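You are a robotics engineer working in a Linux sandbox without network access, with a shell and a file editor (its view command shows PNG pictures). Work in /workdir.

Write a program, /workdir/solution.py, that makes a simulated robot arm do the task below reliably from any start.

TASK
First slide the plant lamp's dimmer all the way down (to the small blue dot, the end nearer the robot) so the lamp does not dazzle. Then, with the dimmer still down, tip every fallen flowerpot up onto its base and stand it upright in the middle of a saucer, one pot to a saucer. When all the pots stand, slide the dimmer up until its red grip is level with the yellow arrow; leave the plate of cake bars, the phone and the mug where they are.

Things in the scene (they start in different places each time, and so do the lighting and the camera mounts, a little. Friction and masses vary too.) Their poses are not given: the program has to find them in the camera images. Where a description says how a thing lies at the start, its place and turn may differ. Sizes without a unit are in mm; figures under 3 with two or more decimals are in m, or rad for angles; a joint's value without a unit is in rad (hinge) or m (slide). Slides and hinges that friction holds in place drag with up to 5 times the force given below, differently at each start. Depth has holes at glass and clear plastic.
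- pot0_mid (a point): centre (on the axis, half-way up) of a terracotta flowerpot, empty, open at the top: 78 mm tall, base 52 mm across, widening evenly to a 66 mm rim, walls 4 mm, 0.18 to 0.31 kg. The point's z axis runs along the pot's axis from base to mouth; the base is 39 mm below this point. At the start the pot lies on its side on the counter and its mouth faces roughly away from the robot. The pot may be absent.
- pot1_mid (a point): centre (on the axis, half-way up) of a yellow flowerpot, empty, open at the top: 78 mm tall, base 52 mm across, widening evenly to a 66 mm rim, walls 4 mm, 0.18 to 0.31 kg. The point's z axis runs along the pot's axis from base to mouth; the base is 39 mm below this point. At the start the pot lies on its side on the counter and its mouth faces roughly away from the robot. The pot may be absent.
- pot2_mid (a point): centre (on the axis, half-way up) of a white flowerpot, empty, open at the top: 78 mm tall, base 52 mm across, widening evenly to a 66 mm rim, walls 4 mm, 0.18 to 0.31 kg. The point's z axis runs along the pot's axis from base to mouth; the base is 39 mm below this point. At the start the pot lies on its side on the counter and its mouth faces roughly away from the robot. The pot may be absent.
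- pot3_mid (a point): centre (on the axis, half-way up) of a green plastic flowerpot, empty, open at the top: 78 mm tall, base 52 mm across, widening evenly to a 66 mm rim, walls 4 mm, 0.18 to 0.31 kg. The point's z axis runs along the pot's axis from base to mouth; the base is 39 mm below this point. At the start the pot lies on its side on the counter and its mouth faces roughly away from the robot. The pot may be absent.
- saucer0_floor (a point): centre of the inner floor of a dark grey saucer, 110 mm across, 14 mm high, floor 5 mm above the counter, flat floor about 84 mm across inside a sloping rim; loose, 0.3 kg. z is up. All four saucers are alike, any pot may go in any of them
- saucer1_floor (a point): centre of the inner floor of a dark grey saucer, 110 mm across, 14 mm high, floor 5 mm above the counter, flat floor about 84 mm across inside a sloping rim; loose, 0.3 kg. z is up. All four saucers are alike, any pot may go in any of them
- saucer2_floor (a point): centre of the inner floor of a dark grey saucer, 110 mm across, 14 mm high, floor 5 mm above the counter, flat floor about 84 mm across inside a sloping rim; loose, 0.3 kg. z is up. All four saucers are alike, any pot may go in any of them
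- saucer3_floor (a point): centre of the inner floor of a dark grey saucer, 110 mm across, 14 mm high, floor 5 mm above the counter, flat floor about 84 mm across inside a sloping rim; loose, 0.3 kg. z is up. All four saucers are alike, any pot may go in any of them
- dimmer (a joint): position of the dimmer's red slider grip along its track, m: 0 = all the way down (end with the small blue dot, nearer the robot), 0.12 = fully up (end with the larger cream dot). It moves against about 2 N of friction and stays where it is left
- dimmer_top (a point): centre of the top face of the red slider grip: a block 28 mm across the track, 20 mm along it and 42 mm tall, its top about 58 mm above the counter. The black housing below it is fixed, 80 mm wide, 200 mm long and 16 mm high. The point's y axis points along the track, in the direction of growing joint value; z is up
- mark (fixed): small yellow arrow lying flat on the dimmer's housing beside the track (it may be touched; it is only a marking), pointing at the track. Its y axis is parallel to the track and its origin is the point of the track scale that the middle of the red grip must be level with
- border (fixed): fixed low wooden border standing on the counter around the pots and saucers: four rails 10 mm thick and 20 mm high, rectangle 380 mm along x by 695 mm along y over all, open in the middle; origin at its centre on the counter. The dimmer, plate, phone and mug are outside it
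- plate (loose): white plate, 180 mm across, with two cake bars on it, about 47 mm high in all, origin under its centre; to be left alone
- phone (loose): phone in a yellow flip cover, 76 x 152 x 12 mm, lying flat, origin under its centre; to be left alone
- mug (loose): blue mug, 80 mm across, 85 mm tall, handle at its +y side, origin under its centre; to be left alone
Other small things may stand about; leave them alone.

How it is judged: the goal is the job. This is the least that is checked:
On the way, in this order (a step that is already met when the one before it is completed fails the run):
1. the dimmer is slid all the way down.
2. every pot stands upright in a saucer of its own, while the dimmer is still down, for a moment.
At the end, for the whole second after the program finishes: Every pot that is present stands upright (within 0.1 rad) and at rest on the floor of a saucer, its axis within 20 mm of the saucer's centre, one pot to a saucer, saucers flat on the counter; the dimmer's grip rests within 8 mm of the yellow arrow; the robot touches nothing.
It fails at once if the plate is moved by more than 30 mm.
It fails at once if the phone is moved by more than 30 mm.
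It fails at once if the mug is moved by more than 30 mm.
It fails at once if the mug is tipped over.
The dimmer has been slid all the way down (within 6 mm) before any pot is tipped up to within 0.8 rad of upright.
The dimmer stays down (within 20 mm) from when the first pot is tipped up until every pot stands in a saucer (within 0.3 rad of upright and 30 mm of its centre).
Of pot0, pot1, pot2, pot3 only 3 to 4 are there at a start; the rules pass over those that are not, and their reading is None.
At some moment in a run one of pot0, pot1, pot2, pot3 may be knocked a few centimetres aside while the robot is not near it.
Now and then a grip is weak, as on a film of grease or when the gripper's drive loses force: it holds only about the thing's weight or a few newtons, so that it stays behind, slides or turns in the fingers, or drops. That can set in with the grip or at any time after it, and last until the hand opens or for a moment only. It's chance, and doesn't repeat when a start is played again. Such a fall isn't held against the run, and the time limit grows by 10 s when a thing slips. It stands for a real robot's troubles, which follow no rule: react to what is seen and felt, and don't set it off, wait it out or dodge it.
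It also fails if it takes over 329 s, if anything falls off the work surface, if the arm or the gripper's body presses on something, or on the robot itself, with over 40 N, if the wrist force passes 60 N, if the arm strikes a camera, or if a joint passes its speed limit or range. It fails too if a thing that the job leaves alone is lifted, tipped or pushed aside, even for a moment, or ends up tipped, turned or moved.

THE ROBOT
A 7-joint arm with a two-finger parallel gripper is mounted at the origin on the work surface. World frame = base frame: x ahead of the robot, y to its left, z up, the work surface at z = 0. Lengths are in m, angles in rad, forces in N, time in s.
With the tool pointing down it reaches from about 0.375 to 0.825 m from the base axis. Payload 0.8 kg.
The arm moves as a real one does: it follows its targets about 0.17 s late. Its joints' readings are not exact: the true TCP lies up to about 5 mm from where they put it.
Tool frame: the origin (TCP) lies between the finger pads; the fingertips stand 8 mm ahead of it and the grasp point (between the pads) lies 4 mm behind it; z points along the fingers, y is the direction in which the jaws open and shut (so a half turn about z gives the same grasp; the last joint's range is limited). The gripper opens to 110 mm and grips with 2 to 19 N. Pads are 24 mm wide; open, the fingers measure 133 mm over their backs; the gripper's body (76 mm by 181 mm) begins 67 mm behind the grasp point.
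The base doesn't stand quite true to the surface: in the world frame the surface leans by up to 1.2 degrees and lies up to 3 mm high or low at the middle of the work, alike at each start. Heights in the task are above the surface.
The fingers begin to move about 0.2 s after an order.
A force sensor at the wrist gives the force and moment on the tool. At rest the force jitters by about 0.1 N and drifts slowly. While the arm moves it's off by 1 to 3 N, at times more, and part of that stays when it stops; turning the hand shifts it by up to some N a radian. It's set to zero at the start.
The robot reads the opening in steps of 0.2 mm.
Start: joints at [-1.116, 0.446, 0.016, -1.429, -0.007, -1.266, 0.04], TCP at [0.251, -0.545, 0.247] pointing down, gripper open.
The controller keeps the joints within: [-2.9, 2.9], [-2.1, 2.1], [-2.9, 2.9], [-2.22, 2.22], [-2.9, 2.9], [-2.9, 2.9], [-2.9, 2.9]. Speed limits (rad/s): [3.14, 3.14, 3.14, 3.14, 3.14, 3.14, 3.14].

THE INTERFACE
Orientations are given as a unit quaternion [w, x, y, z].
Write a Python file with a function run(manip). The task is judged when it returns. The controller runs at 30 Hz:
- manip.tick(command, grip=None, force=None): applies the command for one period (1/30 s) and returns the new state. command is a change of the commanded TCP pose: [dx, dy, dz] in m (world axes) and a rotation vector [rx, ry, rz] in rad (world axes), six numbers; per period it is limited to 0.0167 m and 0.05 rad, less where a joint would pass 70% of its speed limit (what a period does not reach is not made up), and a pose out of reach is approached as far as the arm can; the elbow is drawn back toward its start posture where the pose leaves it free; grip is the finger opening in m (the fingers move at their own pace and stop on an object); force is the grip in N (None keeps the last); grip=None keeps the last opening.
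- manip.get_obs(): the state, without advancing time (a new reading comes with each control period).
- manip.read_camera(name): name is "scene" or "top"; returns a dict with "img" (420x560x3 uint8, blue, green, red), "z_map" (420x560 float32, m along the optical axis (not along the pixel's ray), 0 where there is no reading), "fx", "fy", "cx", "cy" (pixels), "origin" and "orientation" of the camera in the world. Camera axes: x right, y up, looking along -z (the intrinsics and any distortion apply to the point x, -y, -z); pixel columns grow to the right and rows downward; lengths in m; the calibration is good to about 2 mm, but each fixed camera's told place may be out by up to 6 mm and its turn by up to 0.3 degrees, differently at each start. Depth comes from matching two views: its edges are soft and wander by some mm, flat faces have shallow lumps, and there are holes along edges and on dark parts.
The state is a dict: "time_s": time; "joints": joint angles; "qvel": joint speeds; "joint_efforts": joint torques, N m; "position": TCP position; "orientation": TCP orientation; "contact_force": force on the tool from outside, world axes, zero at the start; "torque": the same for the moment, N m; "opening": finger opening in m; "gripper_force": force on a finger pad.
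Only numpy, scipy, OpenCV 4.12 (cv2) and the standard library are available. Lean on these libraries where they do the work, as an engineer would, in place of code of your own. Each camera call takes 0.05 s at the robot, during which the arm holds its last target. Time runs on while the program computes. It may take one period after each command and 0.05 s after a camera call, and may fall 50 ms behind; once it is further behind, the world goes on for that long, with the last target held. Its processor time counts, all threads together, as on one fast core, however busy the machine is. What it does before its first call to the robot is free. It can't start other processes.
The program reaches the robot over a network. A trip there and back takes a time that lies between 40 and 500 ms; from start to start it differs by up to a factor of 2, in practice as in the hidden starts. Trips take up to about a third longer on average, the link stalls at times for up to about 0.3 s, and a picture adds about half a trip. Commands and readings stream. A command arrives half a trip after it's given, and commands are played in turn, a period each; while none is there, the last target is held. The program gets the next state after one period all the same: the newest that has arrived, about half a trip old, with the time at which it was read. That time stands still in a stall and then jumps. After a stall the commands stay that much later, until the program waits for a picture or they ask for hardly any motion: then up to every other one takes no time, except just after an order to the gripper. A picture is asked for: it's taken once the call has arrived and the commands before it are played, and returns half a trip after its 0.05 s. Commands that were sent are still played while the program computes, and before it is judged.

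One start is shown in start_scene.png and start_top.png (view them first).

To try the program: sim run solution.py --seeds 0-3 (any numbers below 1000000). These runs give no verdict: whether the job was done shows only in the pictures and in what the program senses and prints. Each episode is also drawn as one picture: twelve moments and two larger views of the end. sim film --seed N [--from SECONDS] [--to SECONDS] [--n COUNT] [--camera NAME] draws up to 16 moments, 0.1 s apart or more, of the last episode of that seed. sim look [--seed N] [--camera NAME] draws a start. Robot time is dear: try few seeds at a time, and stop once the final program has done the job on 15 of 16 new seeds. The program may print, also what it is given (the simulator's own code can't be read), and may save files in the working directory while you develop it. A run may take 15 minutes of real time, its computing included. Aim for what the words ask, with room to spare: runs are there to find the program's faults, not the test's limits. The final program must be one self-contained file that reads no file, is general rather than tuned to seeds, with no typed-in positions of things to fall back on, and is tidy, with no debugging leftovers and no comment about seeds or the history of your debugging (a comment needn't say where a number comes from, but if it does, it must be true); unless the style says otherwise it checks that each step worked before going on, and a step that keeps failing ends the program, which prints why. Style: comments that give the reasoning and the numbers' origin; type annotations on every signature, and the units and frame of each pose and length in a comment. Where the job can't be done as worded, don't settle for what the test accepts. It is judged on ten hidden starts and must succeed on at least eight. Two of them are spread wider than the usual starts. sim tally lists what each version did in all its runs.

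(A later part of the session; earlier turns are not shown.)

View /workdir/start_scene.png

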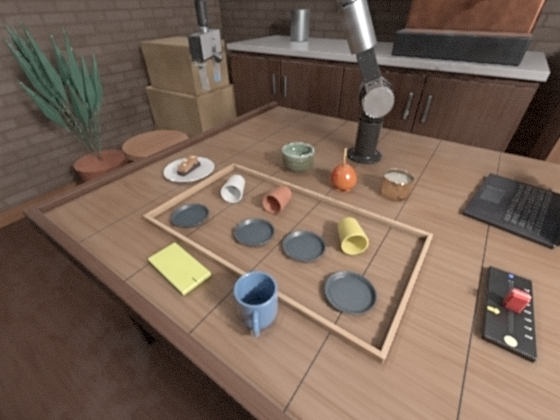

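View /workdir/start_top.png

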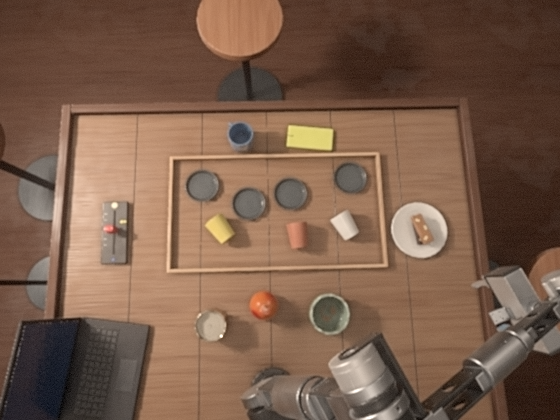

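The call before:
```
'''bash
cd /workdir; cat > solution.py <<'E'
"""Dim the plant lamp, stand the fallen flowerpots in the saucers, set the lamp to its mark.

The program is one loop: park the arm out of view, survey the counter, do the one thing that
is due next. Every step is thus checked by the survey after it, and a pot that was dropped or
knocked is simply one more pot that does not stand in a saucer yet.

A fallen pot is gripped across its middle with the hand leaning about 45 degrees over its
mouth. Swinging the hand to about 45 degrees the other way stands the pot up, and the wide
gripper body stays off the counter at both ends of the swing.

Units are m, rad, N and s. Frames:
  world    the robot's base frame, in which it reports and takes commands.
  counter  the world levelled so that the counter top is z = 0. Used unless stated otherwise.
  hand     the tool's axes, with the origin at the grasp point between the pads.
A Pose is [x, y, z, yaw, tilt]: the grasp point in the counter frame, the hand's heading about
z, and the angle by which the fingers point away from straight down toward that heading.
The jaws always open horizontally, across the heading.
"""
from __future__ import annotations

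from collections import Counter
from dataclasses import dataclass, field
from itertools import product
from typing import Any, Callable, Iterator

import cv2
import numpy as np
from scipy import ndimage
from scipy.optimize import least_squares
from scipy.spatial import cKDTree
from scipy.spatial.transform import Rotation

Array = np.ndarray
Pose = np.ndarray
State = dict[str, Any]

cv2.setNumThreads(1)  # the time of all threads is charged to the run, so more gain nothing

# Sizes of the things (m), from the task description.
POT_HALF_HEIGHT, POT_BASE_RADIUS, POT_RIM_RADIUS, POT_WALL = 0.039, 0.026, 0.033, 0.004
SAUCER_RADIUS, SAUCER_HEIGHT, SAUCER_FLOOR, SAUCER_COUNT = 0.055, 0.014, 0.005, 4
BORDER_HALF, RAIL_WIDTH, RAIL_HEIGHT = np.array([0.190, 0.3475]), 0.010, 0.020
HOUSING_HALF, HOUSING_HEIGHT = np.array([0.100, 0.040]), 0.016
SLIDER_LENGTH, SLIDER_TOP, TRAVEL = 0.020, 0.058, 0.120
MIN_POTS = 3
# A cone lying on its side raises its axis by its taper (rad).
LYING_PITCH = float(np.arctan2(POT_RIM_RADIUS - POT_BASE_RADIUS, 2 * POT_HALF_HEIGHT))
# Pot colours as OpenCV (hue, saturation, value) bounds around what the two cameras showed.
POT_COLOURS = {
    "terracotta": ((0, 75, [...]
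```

```text
0 Rectangle(centre=array([ 0.545, -0.015]), angle=0.0) Rectangle(centre=array([0.511, 0.435]), angle=-0.21816615649929122) slider [35.784 -1.871] arrow [ 29.363 -29.245] 3879
  scene cam: slider [ 0.033 -0.002] [ 0.026 -0.029] [array([ 0.   , -0.   ,  0.004]), array([-0.008,  0.007,  0.008])]
  saucers [ 0.637  0.075  0.608  0.229  0.623 -0.09   0.623 -0.269] [array([0., 0.]), array([-1.5,  0. ]), array([-1.5,  0. ]), array([0., 0.])]
   Pot(name='terracotta', centre=array([0.441, 0.177, 0.029]), axis=array([0.986, 0.155, 0.056])) 830 0.9 -0.002
   Pot(name='yellow', centre=array([0.491, 0.058, 0.028]), axis=array([0.912, 0.404, 0.07 ])) 798 0.9 -0.002
   Pot(name='green', centre=array([ 0.476, -0.248,  0.029]), axis=array([ 0.785, -0.618,  0.039])) 791 0.92 -0.0027
   Pot(name='white', centre=array([ 0.483, -0.053,  0.028]), axis=array([0.996, 0.05 , 0.071])) 722 0.89 -0.0021
   plan green Stop(cost=0.0, pose=array([ 0.476, -0.248,  0.029, -0.667, -0.716]), opening=0.098) [ 0.623 -0.269  0.095 -0.407  0.817] 1.1
   plan yellow Stop(cost=0.005140023045766604, pose=array([ 0.491,  0.058,  0.028,  0.417, -0.716]), opening=0.098) [0.637 0.075 0.095 0.117 0.785] 0.65
   plan terracotta Stop(cost=0.0, pose=array([ 0.441,  0.177,  0.029,  0.156, -0.716]), opening=0.098) [0.608 0.229 0.095 0.361 0.799] 0.32
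   plan white Stop(cost=12.152379767792153, pose=array([ 0.483, -0.053,  0.035,  0.05 , -0.838]), opening=0.098) [ 0.616 -0.089  0.095 -0.143  0.662] 0.12
  time 0.747198089 0.5519779830000002
1 Rectangle(centre=array([ 0.545, -0.03 ]), angle=0.0) Rectangle(centre=array([0.526, 0.418]), angle=-0.13962634015954636) slider [14.255  0.744] arrow [ 18.628 -28.688] 3895
  scene cam: slider [ 0.011 -0.004] [ 0.017 -0.03 ] [array([ 0.   , -0.   ,  0.003]), array([-0.001, -0.007,  0.002])]
  saucers [ 0.64   0.227  0.59  -0.28   0.64   0.039  0.64  -0.131] [array([-1.5, -3. ]), array([0., 3.]), array([ 0. , -1.5]), array([0., 0.])]
   Pot(name='terracotta', centre=array([ 0.453, -0.069,  0.027]), axis=array([ 0.972, -0.219,  0.09 ])) 803 0.9 -0.0026
   Pot(name='yellow', centre=array([0.507, 0.062, 0.029]), axis=array([0.996, 0.075, 0.056])) 828 0.9 -0.0017
   Pot(name='green', centre=array([0.443, 0.21 , 0.028]), axis=array([ 0.889, -0.452,  0.071])) 917 0.91 -0.0022
   Pot(name='white', centre=array([ 0.48 , -0.189,  0.028]), axis=array([0.924, 0.374, 0.081])) 594 0.86 -0.0022
   plan yellow Stop(cost=0.0, pose=array([ 0.507,  0.062,  0.029,  0.076, -0.716]), opening=0.098) [0.64  0.039 0.095 0.061 0.8  ] 1.87
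   plan white Stop(cost=3.8517421383600405, pose=array([ 0.48 , -0.189,  0.028,  0.384, -0.593]), opening=0.086) [ 0.59  -0.28   0.095 -0.444  0.896] 1.06
   plan green Stop(cost=6.008543120895542, pose=array([ 0.443,  0.21 ,  0.035, -0.47 , -0.716]), opening=0.098) [0.633 0.224 0.095 0.34  0.784] 0.61
   plan terracotta Stop(cost=7.438020205504317, pose=array([ 0.453, -0.069,  0.034, -0.222, -0.716]), opening=0.098) [ 0.633 -0.129  0.095 -0.201  0.765] 0.11
  time 1.053012851 0.7461903829999992
2 Rectangle(centre=array([ 0.545, -0.025]), angle=0.0) Rectangle(centre=array([0.554, 0.423]), angle=-0.06981317007977318) slider [12.186 -1.799] arrow [ -4.341 -27.627] 3928
  scene cam: slider [0.007 0.   ] [-0.006 -0.027] [array([-0.   ,  0.   , -0.004]), array([ 0.001,  0.002, -0.002])]
  saucers [ 0.622  0.232  0.647 -0.077  0.61  -0.255  0.637  0.08 ] [array([0., 0.]), array([0., 0.]), array([1.5, 0. ]), array([0. , 1.5])]
   Pot(name='terracotta', centre=array([ 0.469, -0.187,  0.028]), axis=array([ 0.997, -0.016,  0.082])) 745 0.9 -0.0015
   Pot(name='green', centre=array([0.451, 0.029, 0.028]), axis=array([ 0.987, -0.139,  0.074])) 744 0.92 -0.0022
   Pot(name='white', centre=array([0.453, 0.206, 0.029]), axis=array([0.914, 0.402, 0.062])) 840 0.89 -0.001
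   plan terracotta Stop(cost=3.406045296908168, pose=array([ 0.469, -0.187,  0.035, -0.016, -0.838]), opening=0.098) [ 0.603 -0.252  0.095 -0.396  0.651] 0.84
   plan white Stop(cost=3.725069763281437, pose=array([ 0.453,  0.206,  0.036,  0.414, -0.593]), opening=0.098) [0.615 0.229 0.095 0.357 0.915] 0.44
   plan green Stop(cost=12.32477840243649, pose=array([ 0.451,  0.029,  0.028, -0.14 , -0.716]), opening=0.098) [0.637 0.08  0.095 0.125 0.781] 0.17
  time 1.0221126729999988 0.7235140480000002
3 Rectangle(centre=array([ 0.55 , -0.025]), angle=0.0) Rectangle(centre=array([0.539, 0.413]), angle=-0.05235987755982989) slider [45.724 -0.504] arrow [ 38.133 -28.838] 3838
  scene cam: slider [ 0.042 -0.   ] [ 0.037 -0.028] [array([-0.   ,  0.   ,  0.001]), array([ 0.008, -0.002,  0.004])]
  saucers [ 0.612  0.202  0.667  0.059  0.655 -0.096  0.648 -0.244] [array([0., 0.]), array([ 0. , -1.5]), array([0., 0.]), array([1.5, 1.5])]
   Pot(name='yellow', centre=array([ 0.449, -0.115,  0.028]), axis=array([0.953, 0.291, 0.085])) 696 0.89 -0.0017
   Pot(name='green', centre=array([ 0.463, -0.28 ,  0.029]), axis=array([ 0.874, -0.483,  0.052])) 775 0.94 -0.0023
   Pot(name='white', centre=array([0.491, 0.059, 0.029]), axis=array([0.992, 0.123, 0.04 ])) 770 0.91 -0.0023
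   plan white Stop(cost=0.0, pose=array([ 0.491,  0.059,  0.029,  0.124, -0.716]), opening=0.098) [0.667 0.059 0.095 0.088 0.816] 1.03
   plan green Stop(cost=0.030108257181187488, pose=array([ 0.463, -0.28 ,  0.029, -0.505, -0.716]), opening=0.098) [ 0.648 -0.244  0.095 -0.36   0.803] 0.4
   plan yellow Stop(cost=0.0, pose=array([ 0.449, -0.115,  0.028,  0.297, -0.716]), opening=0.098) [ 0.655 -0.096  0.095 -0.145  0.77 ] 0.17
  time 0.6983591569999987 0.43805643299999986
4 Rectangle(centre=array([ 0.545, -0.02 ]), angle=0.0) Rectangle(centre=array([0.541, 0.418]), angle=-0.2007128639793479) slider [18.495  0.054] arrow [ 20.701 -29.261] 3905
  scene cam: slider [ 0.013 -0.002] [ 0.018 -0.029] [array([ 0.   , -0.   ,  0.005]), array([-0.001, -0.001, -0.006])]
  saucers [ 0.619  0.211  0.632  0.052  0.61  -0.104  0.602 -0.265] [array([-1.5,  0. ]), array([ 0. , -1.5]), array([ 1.5, -1.5]), array([-1.5,  0. ])]
   Pot(name='terracotta', centre=array([ 0.492, -0.17 ,  0.028]), axis=array([0.996, 0.034, 0.088])) 763 0.91 -0.0019
   Pot(name='yellow', centre=array([0.487, 0.012, 0.029]), axis=array([ 0.997, -0.024,  0.074])) 790 0.85 -0.0012
   Pot(name='green', centre=array([ 0.475, -0.269,  0.029]), axis=array([ 0.965, -0.256,  0.053])) 751 0.9 -0.0021
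   Pot(name='white', centre=array([0.482, 0.145, 0.029]), axis=array([ 0.945, -0.322,  0.049])) 852 0.9 -0.0023
   plan yellow Stop(cost=2.386954053058896, pose=array([ 0.487,  0.012,  0.029, -0.024, -0.716]), opening=0.098) [0.632 0.052 0.095 0.082 0.781] 1.44
   plan white Stop(cost=0.0, pose=array([ 0.482,  0.145,  0.029, -0.329, -0.716]), opening=0.098) [0.619 0.211 0.095 0.329 0.806] 0.67
   plan terracotta Stop(cost=1.0000000000000027, pose=array([ 0.492, -0.17 ,  0.028,  0.034, -0.716]), opening=0.086) [ 0.61  -0.104  0.095 -0.169  0.767] 0.23
   plan green Stop(cost=0.0, pose=array([ 0.475, -0.269,  0.029, -0.259, -0.716]), opening=0.098) [ 0.602 -0.265  0.095 -0.414  0.803] 0.07
  time 0.9800795989999997 0.877133783999998
5 Rectangle(centre=array([ 0.545, -0.025]), angle=0.0) Rectangle(centre=array([0.527, 0.444]), angle=0.08726646259971649) slider [33.764 -3.196] arrow [ 27.487 -28.721] 3730
  scene cam: slider [ 0.03  -0.001] [ 0.022 -0.028] [array([-0.   ,  0.   ,  0.001]), array([-0.005,  0.   , -0.001])]
  saucers [ 0.65   0.232  0.634  0.073  0.638 -0.091  0.641 -0.283] [array([-3. ,  1.5]), array([-1.5, -1.5]), array([1.5, 0. ]), array([3., 0.])]
   Pot(name='terracotta', centre=array([ 0.467, -0.279,  0.028]), axis=array([ 0.924, -0.381,  0.036])) 765 0.85 -0.0035
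   Pot(name='yellow', centre=array([0.491, 0.224, 0.028]), axis=array([ 0.998, -0.002,  0.067])) 879 0.88 -0.0021
   Pot(name='green', centre=array([ 0.451, -0.131,  0.028]), axis=array([ 0.671, -0.738,  0.074])) 737 0.94 -0.0019
   Pot(name='white', centre=array([0.512, 0.025, 0.029]), axis=array([0.933, 0.356, 0.061])) 674 0.91 -0.002
   plan white Stop(cost=0.0, pose=array([ 0.512,  0.025,  0.029,  0.365, -0.716]), opening=0.098) [0.634 0.073 0.095 0.114 0.794] 1.29
   plan terracotta Stop(cost=0.0, pose=array([ 0.467, -0.279,  0.028, -0.391, -0.716]), opening=0.098) [ 0.641 -0.283  0.095 -0.416  0.82 ] 0.76
   plan yellow Stop(cost=0.0, pose=array([ 0.491,  0.224,  0.028, -0.002, -0.716]), opening=0.098) [0.65  0.232 0.095 0.192 0.788] 0.43
   plan green Stop(cost=0.42292096998599815, pose=array([ 0.451, -0.131,  0.028, -0.833, -0.593]), opening=0.098) [ 0.638 -0.091  0.095 -0.142  0.903] 0.09
  time 0.7278079139999996 0.5591034649999997
```

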